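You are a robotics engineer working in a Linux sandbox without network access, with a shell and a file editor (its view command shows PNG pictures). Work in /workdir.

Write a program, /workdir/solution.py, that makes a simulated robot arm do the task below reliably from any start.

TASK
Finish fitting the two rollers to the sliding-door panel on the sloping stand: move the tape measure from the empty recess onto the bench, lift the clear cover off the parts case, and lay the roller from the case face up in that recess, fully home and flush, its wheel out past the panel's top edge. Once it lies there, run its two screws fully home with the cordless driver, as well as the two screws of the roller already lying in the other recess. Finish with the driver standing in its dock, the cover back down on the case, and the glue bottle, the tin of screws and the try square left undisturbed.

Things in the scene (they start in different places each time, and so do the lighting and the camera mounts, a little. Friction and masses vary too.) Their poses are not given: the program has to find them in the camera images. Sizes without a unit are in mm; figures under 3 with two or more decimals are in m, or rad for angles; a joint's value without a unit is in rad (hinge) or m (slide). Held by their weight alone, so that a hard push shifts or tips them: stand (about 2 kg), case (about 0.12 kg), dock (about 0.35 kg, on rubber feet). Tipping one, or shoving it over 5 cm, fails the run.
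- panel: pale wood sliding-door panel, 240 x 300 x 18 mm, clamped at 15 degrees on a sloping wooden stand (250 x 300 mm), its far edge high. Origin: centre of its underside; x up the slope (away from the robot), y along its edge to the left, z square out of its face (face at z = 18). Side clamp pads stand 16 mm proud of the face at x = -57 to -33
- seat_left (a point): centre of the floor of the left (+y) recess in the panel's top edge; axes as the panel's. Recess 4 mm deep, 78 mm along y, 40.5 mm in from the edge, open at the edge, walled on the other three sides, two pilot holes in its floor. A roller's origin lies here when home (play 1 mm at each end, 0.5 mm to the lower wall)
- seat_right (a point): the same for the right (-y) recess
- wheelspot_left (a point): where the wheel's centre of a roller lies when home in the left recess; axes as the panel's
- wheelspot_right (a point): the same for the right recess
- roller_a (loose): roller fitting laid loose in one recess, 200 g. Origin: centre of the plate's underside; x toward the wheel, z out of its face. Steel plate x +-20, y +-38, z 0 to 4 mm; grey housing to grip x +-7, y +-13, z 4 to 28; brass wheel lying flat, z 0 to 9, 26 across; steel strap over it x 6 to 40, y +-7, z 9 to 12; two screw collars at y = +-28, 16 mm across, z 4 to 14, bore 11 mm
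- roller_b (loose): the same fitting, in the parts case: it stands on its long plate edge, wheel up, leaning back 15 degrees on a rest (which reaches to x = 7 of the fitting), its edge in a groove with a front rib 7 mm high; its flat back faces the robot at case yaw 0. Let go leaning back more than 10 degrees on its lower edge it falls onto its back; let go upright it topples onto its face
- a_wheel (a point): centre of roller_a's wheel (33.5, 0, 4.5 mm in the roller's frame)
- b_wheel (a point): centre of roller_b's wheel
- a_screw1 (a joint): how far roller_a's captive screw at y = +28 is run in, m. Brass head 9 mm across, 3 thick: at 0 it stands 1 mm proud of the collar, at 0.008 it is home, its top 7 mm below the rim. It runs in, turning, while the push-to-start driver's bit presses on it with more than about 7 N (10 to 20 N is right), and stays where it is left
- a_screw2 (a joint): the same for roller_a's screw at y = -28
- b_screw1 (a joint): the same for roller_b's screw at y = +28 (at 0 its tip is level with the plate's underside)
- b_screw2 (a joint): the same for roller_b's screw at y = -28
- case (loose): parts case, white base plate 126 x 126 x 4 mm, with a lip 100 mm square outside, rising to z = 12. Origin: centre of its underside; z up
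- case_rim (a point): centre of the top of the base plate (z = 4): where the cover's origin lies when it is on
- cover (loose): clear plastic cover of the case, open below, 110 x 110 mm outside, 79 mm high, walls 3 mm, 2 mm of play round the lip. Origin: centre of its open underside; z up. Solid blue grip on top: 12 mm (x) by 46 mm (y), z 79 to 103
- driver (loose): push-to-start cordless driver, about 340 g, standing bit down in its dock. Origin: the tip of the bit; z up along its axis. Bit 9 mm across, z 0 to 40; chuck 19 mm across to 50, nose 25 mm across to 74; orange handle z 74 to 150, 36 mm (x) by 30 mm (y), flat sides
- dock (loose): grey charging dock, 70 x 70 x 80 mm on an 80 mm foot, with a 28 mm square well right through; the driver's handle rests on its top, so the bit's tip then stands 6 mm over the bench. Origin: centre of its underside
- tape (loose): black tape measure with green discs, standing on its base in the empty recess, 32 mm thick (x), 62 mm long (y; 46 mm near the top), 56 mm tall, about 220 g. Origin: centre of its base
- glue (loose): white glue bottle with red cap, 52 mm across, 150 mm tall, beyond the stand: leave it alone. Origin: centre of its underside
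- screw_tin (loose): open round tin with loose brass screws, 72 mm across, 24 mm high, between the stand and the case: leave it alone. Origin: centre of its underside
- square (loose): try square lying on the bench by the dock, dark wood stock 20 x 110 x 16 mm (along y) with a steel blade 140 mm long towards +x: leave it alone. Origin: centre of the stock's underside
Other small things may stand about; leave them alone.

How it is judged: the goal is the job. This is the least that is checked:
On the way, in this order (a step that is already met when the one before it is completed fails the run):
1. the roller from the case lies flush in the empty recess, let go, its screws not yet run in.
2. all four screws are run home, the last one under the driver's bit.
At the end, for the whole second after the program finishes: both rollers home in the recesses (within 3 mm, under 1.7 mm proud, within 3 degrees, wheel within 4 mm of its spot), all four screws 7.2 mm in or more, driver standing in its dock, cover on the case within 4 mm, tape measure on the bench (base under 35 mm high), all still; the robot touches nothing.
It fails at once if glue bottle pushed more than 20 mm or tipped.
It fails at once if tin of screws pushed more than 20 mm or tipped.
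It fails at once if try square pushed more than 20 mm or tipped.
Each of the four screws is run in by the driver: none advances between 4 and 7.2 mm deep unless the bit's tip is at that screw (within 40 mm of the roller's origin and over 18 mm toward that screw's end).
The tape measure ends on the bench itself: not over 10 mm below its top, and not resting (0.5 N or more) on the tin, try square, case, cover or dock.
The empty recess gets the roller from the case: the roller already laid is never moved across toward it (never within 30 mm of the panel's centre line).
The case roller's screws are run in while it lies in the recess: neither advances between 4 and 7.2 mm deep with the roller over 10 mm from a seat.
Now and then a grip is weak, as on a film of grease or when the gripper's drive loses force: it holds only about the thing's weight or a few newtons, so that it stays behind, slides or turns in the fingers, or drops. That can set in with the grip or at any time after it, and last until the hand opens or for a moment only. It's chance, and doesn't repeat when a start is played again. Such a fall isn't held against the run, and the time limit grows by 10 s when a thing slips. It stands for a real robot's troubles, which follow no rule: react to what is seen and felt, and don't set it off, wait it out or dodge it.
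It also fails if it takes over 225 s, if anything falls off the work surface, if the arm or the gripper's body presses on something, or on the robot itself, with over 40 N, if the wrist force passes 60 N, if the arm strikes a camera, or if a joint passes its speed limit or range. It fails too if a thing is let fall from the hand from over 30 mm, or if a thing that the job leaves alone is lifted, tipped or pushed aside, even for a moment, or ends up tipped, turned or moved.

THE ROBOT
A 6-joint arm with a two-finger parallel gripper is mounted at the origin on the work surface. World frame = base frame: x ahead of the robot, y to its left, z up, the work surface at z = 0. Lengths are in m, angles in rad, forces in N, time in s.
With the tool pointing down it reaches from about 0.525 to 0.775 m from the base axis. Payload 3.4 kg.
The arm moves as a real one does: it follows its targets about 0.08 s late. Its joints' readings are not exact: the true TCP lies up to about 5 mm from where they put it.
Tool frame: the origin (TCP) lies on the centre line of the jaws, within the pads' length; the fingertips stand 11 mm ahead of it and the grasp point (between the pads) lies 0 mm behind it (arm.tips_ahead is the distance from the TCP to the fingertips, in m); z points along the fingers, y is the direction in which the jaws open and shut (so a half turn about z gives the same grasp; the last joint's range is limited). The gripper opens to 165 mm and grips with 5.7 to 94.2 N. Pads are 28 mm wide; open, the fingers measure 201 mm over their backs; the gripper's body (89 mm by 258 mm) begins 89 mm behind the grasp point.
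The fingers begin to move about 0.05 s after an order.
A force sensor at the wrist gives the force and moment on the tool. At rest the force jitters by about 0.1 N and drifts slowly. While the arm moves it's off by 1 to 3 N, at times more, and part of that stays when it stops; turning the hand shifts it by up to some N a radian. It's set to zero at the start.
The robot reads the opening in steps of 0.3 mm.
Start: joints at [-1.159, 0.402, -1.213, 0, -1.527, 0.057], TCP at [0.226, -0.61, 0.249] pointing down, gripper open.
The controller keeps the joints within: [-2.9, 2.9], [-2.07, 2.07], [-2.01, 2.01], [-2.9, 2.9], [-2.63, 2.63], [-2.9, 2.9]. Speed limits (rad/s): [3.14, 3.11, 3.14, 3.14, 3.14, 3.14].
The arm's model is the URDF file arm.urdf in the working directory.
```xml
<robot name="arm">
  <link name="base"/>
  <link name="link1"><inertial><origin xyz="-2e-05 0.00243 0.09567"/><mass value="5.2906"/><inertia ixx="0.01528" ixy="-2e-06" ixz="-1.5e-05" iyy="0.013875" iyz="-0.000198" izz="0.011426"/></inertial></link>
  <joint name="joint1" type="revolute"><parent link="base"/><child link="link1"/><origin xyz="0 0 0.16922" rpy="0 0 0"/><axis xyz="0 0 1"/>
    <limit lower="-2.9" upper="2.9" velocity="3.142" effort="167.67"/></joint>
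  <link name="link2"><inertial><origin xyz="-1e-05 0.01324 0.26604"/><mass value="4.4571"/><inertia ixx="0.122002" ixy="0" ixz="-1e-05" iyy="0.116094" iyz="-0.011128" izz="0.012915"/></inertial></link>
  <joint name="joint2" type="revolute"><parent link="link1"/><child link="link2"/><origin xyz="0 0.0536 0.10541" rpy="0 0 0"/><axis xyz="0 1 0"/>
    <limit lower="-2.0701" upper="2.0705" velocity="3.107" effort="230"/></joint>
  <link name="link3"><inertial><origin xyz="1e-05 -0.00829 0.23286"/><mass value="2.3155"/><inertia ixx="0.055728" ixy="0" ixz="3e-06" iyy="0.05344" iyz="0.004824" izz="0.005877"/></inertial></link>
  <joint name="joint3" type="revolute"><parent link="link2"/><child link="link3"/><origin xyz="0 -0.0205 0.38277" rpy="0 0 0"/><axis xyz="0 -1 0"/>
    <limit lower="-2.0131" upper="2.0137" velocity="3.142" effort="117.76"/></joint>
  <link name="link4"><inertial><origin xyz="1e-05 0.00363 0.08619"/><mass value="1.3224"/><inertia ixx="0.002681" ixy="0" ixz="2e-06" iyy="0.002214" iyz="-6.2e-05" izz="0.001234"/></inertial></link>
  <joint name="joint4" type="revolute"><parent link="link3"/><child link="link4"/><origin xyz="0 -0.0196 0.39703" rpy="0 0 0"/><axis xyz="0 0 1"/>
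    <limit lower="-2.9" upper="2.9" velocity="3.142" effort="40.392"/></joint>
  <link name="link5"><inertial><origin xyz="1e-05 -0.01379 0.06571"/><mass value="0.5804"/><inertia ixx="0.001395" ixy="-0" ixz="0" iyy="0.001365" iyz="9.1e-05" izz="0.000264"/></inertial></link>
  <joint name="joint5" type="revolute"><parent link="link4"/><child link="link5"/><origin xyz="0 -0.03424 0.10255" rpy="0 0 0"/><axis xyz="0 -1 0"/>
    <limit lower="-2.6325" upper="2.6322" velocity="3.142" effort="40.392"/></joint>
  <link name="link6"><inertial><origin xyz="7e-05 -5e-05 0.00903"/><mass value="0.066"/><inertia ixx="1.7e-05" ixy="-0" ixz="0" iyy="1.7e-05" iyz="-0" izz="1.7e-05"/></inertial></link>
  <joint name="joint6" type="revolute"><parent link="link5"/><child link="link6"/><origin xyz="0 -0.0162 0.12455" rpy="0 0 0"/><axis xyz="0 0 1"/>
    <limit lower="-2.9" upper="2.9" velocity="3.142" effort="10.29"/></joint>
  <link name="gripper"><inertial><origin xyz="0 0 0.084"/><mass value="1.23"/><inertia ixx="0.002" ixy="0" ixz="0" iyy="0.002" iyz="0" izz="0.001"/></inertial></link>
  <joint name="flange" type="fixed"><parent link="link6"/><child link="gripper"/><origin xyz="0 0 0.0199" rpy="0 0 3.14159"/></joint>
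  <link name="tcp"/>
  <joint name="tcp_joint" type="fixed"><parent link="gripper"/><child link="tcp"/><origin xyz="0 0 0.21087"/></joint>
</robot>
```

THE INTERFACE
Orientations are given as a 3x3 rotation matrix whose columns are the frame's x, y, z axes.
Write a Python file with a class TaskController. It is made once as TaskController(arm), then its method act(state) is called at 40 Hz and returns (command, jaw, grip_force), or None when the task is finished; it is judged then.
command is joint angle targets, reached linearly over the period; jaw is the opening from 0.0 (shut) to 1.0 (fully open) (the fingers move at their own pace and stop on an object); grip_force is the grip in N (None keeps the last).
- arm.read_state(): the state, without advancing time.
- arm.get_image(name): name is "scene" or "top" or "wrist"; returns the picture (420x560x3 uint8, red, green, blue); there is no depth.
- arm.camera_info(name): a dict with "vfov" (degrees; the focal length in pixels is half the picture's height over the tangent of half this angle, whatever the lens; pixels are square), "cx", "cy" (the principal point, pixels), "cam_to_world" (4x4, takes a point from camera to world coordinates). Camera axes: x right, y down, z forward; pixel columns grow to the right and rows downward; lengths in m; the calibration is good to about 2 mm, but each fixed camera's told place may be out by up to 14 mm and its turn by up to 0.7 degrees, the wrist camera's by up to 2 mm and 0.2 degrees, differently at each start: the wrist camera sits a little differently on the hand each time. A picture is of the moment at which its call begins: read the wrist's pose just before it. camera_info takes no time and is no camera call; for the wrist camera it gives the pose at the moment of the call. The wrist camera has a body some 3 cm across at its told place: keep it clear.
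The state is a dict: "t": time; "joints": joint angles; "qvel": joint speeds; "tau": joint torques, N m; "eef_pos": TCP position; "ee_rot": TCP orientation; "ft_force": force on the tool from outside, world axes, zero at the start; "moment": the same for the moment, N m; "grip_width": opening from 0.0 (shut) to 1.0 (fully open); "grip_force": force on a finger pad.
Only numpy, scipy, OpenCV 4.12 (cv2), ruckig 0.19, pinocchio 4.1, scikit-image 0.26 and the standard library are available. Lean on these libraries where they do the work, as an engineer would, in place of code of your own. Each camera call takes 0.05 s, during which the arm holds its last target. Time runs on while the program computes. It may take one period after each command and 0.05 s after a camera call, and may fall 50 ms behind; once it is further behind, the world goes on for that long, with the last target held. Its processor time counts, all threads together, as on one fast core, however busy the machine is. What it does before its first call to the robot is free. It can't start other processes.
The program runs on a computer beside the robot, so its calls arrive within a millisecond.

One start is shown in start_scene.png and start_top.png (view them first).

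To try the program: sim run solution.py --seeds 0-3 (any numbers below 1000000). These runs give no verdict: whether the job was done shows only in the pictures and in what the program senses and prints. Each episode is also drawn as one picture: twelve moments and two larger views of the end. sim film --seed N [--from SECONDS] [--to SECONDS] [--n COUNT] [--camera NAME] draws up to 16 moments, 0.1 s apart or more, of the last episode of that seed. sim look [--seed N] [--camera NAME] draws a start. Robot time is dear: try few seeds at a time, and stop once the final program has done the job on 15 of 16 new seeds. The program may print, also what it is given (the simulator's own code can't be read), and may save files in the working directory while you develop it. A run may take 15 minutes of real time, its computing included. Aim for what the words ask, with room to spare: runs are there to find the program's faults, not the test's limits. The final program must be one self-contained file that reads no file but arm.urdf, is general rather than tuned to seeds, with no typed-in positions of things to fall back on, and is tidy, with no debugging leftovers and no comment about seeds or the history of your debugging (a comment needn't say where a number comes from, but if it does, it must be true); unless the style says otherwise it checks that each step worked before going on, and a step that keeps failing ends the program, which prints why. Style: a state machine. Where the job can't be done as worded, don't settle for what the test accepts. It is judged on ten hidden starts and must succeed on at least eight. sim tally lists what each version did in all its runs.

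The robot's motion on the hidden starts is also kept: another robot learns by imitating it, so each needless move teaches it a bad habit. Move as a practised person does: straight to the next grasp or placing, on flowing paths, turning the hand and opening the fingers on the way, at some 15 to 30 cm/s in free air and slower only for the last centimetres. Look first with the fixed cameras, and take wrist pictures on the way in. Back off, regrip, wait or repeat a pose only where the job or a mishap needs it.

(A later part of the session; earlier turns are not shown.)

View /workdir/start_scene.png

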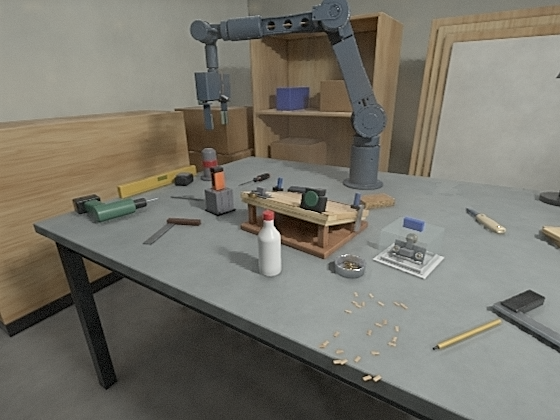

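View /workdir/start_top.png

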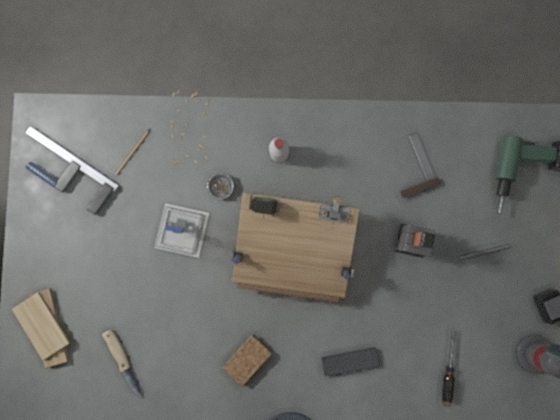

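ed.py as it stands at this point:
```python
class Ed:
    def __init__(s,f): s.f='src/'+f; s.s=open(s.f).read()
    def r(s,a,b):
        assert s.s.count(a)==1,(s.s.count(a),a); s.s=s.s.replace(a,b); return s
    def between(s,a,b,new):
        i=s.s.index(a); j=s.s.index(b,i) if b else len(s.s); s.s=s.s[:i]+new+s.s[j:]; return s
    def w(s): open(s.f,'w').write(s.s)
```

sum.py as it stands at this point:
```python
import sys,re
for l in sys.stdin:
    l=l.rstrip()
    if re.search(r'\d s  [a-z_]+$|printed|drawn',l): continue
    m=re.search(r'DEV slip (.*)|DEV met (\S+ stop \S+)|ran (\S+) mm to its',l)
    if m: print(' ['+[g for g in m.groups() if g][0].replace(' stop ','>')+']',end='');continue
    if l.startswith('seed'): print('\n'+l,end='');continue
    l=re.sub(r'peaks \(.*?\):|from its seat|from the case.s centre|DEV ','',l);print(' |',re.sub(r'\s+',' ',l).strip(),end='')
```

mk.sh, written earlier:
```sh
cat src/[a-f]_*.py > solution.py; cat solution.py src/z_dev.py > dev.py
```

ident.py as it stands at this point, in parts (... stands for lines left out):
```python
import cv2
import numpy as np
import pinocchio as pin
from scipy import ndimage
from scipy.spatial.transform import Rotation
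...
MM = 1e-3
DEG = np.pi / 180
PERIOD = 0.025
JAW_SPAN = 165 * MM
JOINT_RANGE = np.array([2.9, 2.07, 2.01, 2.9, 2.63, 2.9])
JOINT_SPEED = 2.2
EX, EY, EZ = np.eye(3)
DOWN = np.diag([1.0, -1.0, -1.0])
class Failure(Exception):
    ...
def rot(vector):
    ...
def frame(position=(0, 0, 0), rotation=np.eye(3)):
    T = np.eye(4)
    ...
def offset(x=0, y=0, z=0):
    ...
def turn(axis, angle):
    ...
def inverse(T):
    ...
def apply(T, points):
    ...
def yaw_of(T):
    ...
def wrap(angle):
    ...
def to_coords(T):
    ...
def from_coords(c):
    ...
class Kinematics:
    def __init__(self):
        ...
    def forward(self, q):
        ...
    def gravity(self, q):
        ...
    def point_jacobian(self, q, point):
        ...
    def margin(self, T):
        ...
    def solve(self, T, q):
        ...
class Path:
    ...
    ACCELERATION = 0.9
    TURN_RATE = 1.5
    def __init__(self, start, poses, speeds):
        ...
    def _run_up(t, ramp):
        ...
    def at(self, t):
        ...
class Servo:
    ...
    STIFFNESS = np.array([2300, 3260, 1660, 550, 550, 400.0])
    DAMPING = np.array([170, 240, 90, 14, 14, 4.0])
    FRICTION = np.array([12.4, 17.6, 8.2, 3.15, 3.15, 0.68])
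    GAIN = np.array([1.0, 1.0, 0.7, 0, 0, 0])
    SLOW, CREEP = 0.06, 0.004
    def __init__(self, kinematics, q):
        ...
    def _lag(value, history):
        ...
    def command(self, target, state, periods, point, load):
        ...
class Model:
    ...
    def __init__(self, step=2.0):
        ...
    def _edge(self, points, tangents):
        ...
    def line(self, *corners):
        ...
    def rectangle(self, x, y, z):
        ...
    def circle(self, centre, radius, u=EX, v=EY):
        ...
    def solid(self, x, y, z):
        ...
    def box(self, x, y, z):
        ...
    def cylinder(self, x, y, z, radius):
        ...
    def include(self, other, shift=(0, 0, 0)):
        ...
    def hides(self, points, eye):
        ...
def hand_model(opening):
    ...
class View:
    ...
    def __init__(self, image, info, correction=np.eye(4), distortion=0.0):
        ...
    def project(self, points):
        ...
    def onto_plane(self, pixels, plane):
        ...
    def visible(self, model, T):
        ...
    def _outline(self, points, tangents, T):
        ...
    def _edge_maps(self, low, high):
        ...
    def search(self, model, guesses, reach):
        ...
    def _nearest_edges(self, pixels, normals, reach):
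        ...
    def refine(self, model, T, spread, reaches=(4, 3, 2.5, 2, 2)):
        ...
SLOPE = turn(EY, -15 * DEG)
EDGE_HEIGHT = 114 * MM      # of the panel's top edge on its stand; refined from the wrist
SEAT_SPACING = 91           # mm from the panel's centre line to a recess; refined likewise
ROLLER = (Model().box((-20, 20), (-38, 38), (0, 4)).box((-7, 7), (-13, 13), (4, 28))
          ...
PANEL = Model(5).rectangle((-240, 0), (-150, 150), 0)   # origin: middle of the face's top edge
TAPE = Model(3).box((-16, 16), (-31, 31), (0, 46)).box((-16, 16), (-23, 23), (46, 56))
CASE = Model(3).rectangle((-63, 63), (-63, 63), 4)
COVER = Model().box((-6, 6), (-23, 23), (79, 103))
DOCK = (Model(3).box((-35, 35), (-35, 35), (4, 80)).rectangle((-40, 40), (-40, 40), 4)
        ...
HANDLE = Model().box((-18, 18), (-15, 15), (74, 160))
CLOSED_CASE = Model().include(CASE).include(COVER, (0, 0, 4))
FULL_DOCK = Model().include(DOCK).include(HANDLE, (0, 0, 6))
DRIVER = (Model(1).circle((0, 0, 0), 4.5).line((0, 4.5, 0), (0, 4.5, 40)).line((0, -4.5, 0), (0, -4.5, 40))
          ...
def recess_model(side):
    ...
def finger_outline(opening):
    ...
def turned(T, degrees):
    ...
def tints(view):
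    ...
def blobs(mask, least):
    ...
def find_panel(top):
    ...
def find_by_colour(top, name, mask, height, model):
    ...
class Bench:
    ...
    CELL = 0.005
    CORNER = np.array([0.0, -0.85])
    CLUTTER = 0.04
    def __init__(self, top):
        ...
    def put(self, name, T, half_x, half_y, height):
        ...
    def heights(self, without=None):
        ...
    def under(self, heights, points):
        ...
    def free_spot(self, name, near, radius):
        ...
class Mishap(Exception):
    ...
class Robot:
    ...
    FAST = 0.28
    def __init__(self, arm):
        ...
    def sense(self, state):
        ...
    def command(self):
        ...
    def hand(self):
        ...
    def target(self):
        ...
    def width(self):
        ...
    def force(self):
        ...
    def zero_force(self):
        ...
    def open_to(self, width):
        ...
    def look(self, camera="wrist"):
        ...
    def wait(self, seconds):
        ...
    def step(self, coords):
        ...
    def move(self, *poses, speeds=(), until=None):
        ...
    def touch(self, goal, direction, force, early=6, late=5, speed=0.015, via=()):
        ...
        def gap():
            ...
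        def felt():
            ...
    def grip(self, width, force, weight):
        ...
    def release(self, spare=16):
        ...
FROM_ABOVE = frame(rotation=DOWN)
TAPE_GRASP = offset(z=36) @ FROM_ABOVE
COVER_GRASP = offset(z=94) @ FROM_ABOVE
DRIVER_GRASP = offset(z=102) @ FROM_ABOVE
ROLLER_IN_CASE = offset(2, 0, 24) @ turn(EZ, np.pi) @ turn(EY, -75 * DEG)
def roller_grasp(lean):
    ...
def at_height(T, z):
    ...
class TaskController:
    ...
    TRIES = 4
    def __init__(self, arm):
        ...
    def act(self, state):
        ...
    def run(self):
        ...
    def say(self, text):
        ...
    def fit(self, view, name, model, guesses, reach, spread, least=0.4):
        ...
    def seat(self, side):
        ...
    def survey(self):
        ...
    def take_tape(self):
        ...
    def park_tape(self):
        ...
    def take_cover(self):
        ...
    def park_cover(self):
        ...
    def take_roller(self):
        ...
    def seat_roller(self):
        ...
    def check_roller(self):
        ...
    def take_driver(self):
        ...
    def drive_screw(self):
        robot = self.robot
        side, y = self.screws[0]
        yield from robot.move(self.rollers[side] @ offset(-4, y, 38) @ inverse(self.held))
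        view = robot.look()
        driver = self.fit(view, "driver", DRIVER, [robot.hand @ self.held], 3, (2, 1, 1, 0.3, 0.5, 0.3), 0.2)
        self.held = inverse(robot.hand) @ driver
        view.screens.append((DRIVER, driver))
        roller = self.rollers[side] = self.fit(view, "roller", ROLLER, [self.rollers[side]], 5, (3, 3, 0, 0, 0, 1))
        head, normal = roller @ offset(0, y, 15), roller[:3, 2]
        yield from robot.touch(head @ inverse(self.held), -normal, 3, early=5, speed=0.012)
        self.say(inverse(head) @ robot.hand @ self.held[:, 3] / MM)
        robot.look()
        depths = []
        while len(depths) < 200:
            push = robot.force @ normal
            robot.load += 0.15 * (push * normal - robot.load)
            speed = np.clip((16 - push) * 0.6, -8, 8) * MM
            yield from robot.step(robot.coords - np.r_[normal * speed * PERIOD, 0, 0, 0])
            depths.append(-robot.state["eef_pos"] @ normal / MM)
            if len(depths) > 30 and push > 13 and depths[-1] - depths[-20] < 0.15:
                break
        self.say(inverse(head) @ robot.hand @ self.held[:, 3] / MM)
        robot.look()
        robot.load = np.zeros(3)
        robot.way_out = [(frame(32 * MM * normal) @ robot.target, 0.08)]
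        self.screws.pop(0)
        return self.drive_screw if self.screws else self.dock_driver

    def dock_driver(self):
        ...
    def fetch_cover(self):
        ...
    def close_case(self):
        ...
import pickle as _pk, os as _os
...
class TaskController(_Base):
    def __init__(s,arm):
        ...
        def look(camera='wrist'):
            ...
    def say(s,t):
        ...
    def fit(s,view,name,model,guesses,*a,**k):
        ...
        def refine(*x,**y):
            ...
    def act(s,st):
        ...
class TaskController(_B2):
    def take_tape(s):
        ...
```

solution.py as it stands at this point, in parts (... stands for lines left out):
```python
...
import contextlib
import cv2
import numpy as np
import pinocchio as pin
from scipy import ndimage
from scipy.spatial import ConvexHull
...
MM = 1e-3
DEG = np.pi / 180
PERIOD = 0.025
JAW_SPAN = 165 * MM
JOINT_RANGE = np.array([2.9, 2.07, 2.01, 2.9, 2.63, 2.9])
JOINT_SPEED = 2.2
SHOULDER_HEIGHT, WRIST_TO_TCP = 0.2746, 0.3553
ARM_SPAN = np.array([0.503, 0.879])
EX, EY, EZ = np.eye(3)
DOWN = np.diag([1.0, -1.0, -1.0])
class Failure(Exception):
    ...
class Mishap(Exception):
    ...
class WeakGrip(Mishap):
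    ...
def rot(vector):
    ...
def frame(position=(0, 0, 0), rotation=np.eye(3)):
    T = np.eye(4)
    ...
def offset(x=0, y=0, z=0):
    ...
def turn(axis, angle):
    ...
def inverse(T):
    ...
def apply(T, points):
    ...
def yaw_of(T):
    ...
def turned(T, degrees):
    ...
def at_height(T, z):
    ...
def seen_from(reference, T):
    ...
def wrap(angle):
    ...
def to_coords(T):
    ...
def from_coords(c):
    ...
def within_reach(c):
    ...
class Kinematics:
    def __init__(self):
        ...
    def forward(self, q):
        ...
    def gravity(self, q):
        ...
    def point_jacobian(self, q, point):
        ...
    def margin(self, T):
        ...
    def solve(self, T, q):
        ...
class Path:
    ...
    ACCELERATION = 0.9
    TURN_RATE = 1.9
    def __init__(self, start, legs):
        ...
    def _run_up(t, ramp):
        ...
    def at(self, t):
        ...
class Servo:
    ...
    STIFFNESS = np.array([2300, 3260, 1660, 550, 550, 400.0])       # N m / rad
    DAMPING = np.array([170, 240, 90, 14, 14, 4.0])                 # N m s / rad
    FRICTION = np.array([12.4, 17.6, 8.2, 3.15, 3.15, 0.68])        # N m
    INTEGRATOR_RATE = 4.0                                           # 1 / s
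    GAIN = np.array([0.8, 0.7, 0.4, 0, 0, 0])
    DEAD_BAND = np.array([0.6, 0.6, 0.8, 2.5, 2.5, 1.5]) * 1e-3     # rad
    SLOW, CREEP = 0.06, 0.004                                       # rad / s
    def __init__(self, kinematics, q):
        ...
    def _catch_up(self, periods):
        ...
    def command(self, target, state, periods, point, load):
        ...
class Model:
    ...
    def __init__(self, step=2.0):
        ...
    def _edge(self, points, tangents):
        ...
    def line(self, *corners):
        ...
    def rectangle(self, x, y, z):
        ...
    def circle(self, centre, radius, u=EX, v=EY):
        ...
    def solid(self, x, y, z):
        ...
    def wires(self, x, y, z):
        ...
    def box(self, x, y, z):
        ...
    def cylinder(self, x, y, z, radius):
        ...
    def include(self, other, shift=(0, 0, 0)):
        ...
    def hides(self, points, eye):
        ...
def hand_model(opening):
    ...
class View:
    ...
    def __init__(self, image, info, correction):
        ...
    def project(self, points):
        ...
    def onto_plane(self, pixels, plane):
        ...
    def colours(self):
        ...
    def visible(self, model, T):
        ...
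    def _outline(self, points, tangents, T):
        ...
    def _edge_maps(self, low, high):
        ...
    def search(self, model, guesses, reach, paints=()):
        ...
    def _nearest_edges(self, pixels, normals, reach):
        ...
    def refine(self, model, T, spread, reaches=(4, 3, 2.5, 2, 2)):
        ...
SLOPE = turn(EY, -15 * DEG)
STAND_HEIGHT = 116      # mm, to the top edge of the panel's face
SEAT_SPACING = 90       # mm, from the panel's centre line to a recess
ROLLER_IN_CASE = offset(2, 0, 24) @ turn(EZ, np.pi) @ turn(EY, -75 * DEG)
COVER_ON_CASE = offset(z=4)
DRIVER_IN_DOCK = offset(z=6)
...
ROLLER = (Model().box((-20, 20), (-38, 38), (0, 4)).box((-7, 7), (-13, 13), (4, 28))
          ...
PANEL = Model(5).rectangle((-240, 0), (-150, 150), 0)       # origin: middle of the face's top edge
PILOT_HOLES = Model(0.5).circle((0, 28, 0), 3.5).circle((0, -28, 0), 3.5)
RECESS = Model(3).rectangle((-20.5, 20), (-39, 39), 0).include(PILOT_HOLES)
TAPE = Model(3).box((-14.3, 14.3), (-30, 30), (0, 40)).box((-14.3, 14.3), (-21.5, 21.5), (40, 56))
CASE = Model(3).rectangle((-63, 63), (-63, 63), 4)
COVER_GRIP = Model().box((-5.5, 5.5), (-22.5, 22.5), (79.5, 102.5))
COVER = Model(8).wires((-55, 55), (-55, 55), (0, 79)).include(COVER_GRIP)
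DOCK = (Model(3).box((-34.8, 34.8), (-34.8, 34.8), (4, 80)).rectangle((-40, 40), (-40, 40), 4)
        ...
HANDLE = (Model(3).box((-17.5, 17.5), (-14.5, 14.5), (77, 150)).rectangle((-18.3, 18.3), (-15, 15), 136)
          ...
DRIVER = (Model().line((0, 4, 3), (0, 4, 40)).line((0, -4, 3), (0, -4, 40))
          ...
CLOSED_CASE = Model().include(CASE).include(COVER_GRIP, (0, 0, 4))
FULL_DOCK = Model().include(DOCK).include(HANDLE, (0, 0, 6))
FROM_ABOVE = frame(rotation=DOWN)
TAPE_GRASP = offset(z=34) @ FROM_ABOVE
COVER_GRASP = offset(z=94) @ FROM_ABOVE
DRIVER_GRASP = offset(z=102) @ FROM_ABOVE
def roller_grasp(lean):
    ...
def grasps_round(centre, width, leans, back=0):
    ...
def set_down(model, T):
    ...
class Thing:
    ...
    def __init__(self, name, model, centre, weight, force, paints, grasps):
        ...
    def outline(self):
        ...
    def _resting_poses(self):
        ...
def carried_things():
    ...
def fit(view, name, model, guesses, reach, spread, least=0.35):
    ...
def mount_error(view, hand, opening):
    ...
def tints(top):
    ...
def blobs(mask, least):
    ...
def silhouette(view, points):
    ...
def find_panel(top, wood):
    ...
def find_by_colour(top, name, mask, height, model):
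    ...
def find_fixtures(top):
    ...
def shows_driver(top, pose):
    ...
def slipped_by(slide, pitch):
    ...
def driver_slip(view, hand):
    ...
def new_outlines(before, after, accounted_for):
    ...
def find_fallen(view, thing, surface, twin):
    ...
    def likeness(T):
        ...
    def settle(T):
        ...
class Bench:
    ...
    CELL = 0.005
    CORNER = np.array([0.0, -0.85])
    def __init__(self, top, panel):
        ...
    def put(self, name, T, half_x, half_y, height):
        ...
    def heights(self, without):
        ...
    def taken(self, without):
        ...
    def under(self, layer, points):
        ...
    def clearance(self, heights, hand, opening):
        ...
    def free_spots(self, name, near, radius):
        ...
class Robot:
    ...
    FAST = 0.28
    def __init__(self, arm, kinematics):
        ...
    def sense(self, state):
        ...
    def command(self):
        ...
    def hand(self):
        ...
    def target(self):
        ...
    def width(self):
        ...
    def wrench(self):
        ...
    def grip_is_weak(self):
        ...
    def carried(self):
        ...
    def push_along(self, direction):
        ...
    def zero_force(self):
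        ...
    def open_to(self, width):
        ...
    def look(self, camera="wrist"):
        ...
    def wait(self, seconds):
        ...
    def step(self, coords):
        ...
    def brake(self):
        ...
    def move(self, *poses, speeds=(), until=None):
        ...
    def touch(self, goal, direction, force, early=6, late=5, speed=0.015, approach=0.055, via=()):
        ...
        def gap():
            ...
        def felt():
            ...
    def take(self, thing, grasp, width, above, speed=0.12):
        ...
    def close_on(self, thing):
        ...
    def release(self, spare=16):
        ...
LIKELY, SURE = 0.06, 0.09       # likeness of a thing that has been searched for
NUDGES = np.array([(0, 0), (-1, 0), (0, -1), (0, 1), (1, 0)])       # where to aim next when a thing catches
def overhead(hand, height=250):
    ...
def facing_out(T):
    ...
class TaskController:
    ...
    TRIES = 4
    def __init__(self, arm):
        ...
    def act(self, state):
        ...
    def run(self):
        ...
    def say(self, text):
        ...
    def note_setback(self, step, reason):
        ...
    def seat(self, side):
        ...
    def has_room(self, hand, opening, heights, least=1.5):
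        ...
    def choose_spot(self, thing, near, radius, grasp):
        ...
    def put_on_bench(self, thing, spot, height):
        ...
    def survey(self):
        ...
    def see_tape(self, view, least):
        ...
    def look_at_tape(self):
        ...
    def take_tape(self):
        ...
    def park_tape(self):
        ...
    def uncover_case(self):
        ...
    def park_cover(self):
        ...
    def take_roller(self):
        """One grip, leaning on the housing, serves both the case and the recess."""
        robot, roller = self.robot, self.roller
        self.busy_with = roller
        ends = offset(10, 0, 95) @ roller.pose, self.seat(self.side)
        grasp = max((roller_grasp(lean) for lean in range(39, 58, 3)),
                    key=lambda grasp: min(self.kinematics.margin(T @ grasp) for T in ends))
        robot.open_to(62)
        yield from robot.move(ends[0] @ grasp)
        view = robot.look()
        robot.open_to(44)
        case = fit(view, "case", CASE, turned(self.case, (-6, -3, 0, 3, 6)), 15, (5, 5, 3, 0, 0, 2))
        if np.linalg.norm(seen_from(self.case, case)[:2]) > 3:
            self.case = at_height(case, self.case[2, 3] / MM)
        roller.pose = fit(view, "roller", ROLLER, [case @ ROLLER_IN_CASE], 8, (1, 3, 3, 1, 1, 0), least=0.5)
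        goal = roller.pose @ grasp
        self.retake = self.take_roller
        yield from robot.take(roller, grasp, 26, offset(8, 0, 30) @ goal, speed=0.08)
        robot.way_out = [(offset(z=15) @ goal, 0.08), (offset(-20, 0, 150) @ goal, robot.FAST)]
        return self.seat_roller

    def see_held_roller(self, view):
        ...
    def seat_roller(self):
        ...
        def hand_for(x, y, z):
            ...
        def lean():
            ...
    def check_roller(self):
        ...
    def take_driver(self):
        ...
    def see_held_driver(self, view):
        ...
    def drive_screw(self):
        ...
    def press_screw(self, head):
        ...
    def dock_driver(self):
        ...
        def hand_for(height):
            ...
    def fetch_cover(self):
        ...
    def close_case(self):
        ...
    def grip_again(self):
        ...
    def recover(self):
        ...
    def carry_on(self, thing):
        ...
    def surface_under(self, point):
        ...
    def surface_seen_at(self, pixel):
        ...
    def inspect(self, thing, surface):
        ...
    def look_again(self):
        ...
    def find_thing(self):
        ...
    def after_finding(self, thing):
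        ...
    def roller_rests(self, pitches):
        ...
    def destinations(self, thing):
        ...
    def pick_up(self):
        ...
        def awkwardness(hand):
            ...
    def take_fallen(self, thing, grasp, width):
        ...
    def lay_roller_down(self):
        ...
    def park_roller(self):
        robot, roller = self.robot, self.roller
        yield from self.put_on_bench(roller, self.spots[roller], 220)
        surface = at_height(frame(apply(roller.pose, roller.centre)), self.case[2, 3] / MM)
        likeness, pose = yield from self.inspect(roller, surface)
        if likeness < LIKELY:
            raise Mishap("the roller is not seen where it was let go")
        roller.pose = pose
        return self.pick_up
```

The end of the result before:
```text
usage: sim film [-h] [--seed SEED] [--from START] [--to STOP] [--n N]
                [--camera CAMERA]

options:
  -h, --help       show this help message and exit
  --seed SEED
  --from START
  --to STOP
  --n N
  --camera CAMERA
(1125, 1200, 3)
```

```bash
cd /workdir; python3 - <<'E'
from ed import *
Ed('f_task.py').r('''        robot, roller = self.robot, self.roller
        yield from self.put_on_bench(roller''','''        roller = self.roller
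        yield from self.put_on_bench(roller''').w()
E
sh mk.sh; python3 -m pyflakes solution.py; sim run solution.py --seeds 104-111 > f2.txt; python3 sum.py < f2.txt; echo
cat > ends.py <<'E'
import sys,re,cv2,numpy as np
ims=[]
for f in re.findall(r'/workdir/pics/\S+',open(sys.argv[1]).read()):
    a=cv2.imread(f); t=cv2.resize(a[820:1080,640:1120],None,fx=1.5,fy=1.5,interpolation=cv2.INTER_CUBIC); w=a[690:1080,150:430]
    im=np.hstack([w,t]); cv2.putText(im,f.split('_')[-1][:-4],(5,25),0,.9,(0,255,255),2); ims.append(im)
if len(ims)%2: ims.append(0*ims[0])
cv2.imwrite('m.png',np.vstack([np.hstack(ims[i:i+2]) for i in range(0,len(ims),2)]))
E
python3 ends.py f2.txt
```

View /workdir/m.png

```text

seed 104: ran (57.67 s, 0.09 s of it while the program computed) | {'wrist_N': 14.23, 'joint_speed': 0.67} | 24.2 s the roller lies -0.6, -1.0 mm and 1.3 degrees [8.1] [8.2] [7.6] [7.3] | 56.3 s the cover lies 0.0, -0.5 mm | 56.3 s the job is done
seed 105: ran (58.3 s) | {'wrist_N': 17.61, 'joint_speed': 0.67} | 10.3 s the grip on the cover has gone weak | 24.3 s the roller lies -1.1, -0.2 mm and 0.8 degrees [8.2] [8.3] [7.0] [7.8] | 57.0 s the cover lies 0.3, -0.6 mm | 57.0 s the job is done
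seed 106: ran (57.78 s) | {'wrist_N': 15.51, 'joint_speed': 0.66} | 19.9 s the roller has turned in the fingers | 24.6 s the roller lies -0.3, -1.0 mm and 1.1 degrees [8.2] [8.1] [7.1] [6.8] | 56.4 s the cover lies -0.0, -0.3 mm | 56.4 s the job is done
seed 107: ran (80.44 s, 0.07 s of it while the program computed) | {'wrist_N': 16.31, 'joint_speed': 0.66} | 24.0 s the roller lies -1.4, -0.2 mm and 1.0 degrees | 33.1 s the driver slides in the fingers | 35.5 s the driver has slipped -6.9 mm and 1.1 degrees [12.3] | 47.5 s the driver has slipped -6.6 mm and 0.6 degrees | 47.5 s the driver is not firm in the fingers | 49.5 s the driver has slipped -7.6 mm and 0.4 degrees [8.3] [6.9] [7.8] | 79.1 s the cover lies 0.6, -0.1 mm | 79.1 s the job is done
seed 108: ran (57.93 s) | {'wrist_N': 16.88, 'joint_speed': 0.66} | 24.2 s the roller lies -0.6, 1.2 mm and 0.9 degrees [7.7] [6.9] [8.2] [8.1] | 56.6 s the cover lies 0.4, 0.6 mm | 56.6 s the job is done
seed 109: ran (66.88 s, 1.18 s of it while the program computed) | {'wrist_N': 14.88, 'joint_speed': 0.66} | 23.6 s the roller lies -5.3, -0.1 mm and 1.9 degrees | 23.6 s the roller is not home | 33.5 s the roller lies 0.7, -0.7 mm and 1.3 degrees [6.5] [7.7] [8.1] [8.2] | 65.5 s the cover lies 0.6, -0.6 mm | 65.5 s the job is done
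seed 110: ran (57.33 s, 0.05 s of it while the program computed) | {'wrist_N': 15.03, 'joint_speed': 0.67} | 24.2 s the roller lies -1.4, 0.3 mm and 1.2 degrees [8.2] [8.1] [6.7] [6.2] | 56.0 s the cover lies 0.6, -0.3 mm | 56.0 s the job is done
seed 111: ran (56.88 s) | {'wrist_N': 16.24, 'joint_speed': 0.67} | 23.6 s the roller lies -1.0, 0.3 mm and 1.3 degrees | 25.9 s the grip on the driver has gone weak [7.7] [6.5] [8.3] [8.1] | 55.5 s the cover lies 0.4, -0.6 mm | 55.5 s the job is done | 8 run
```

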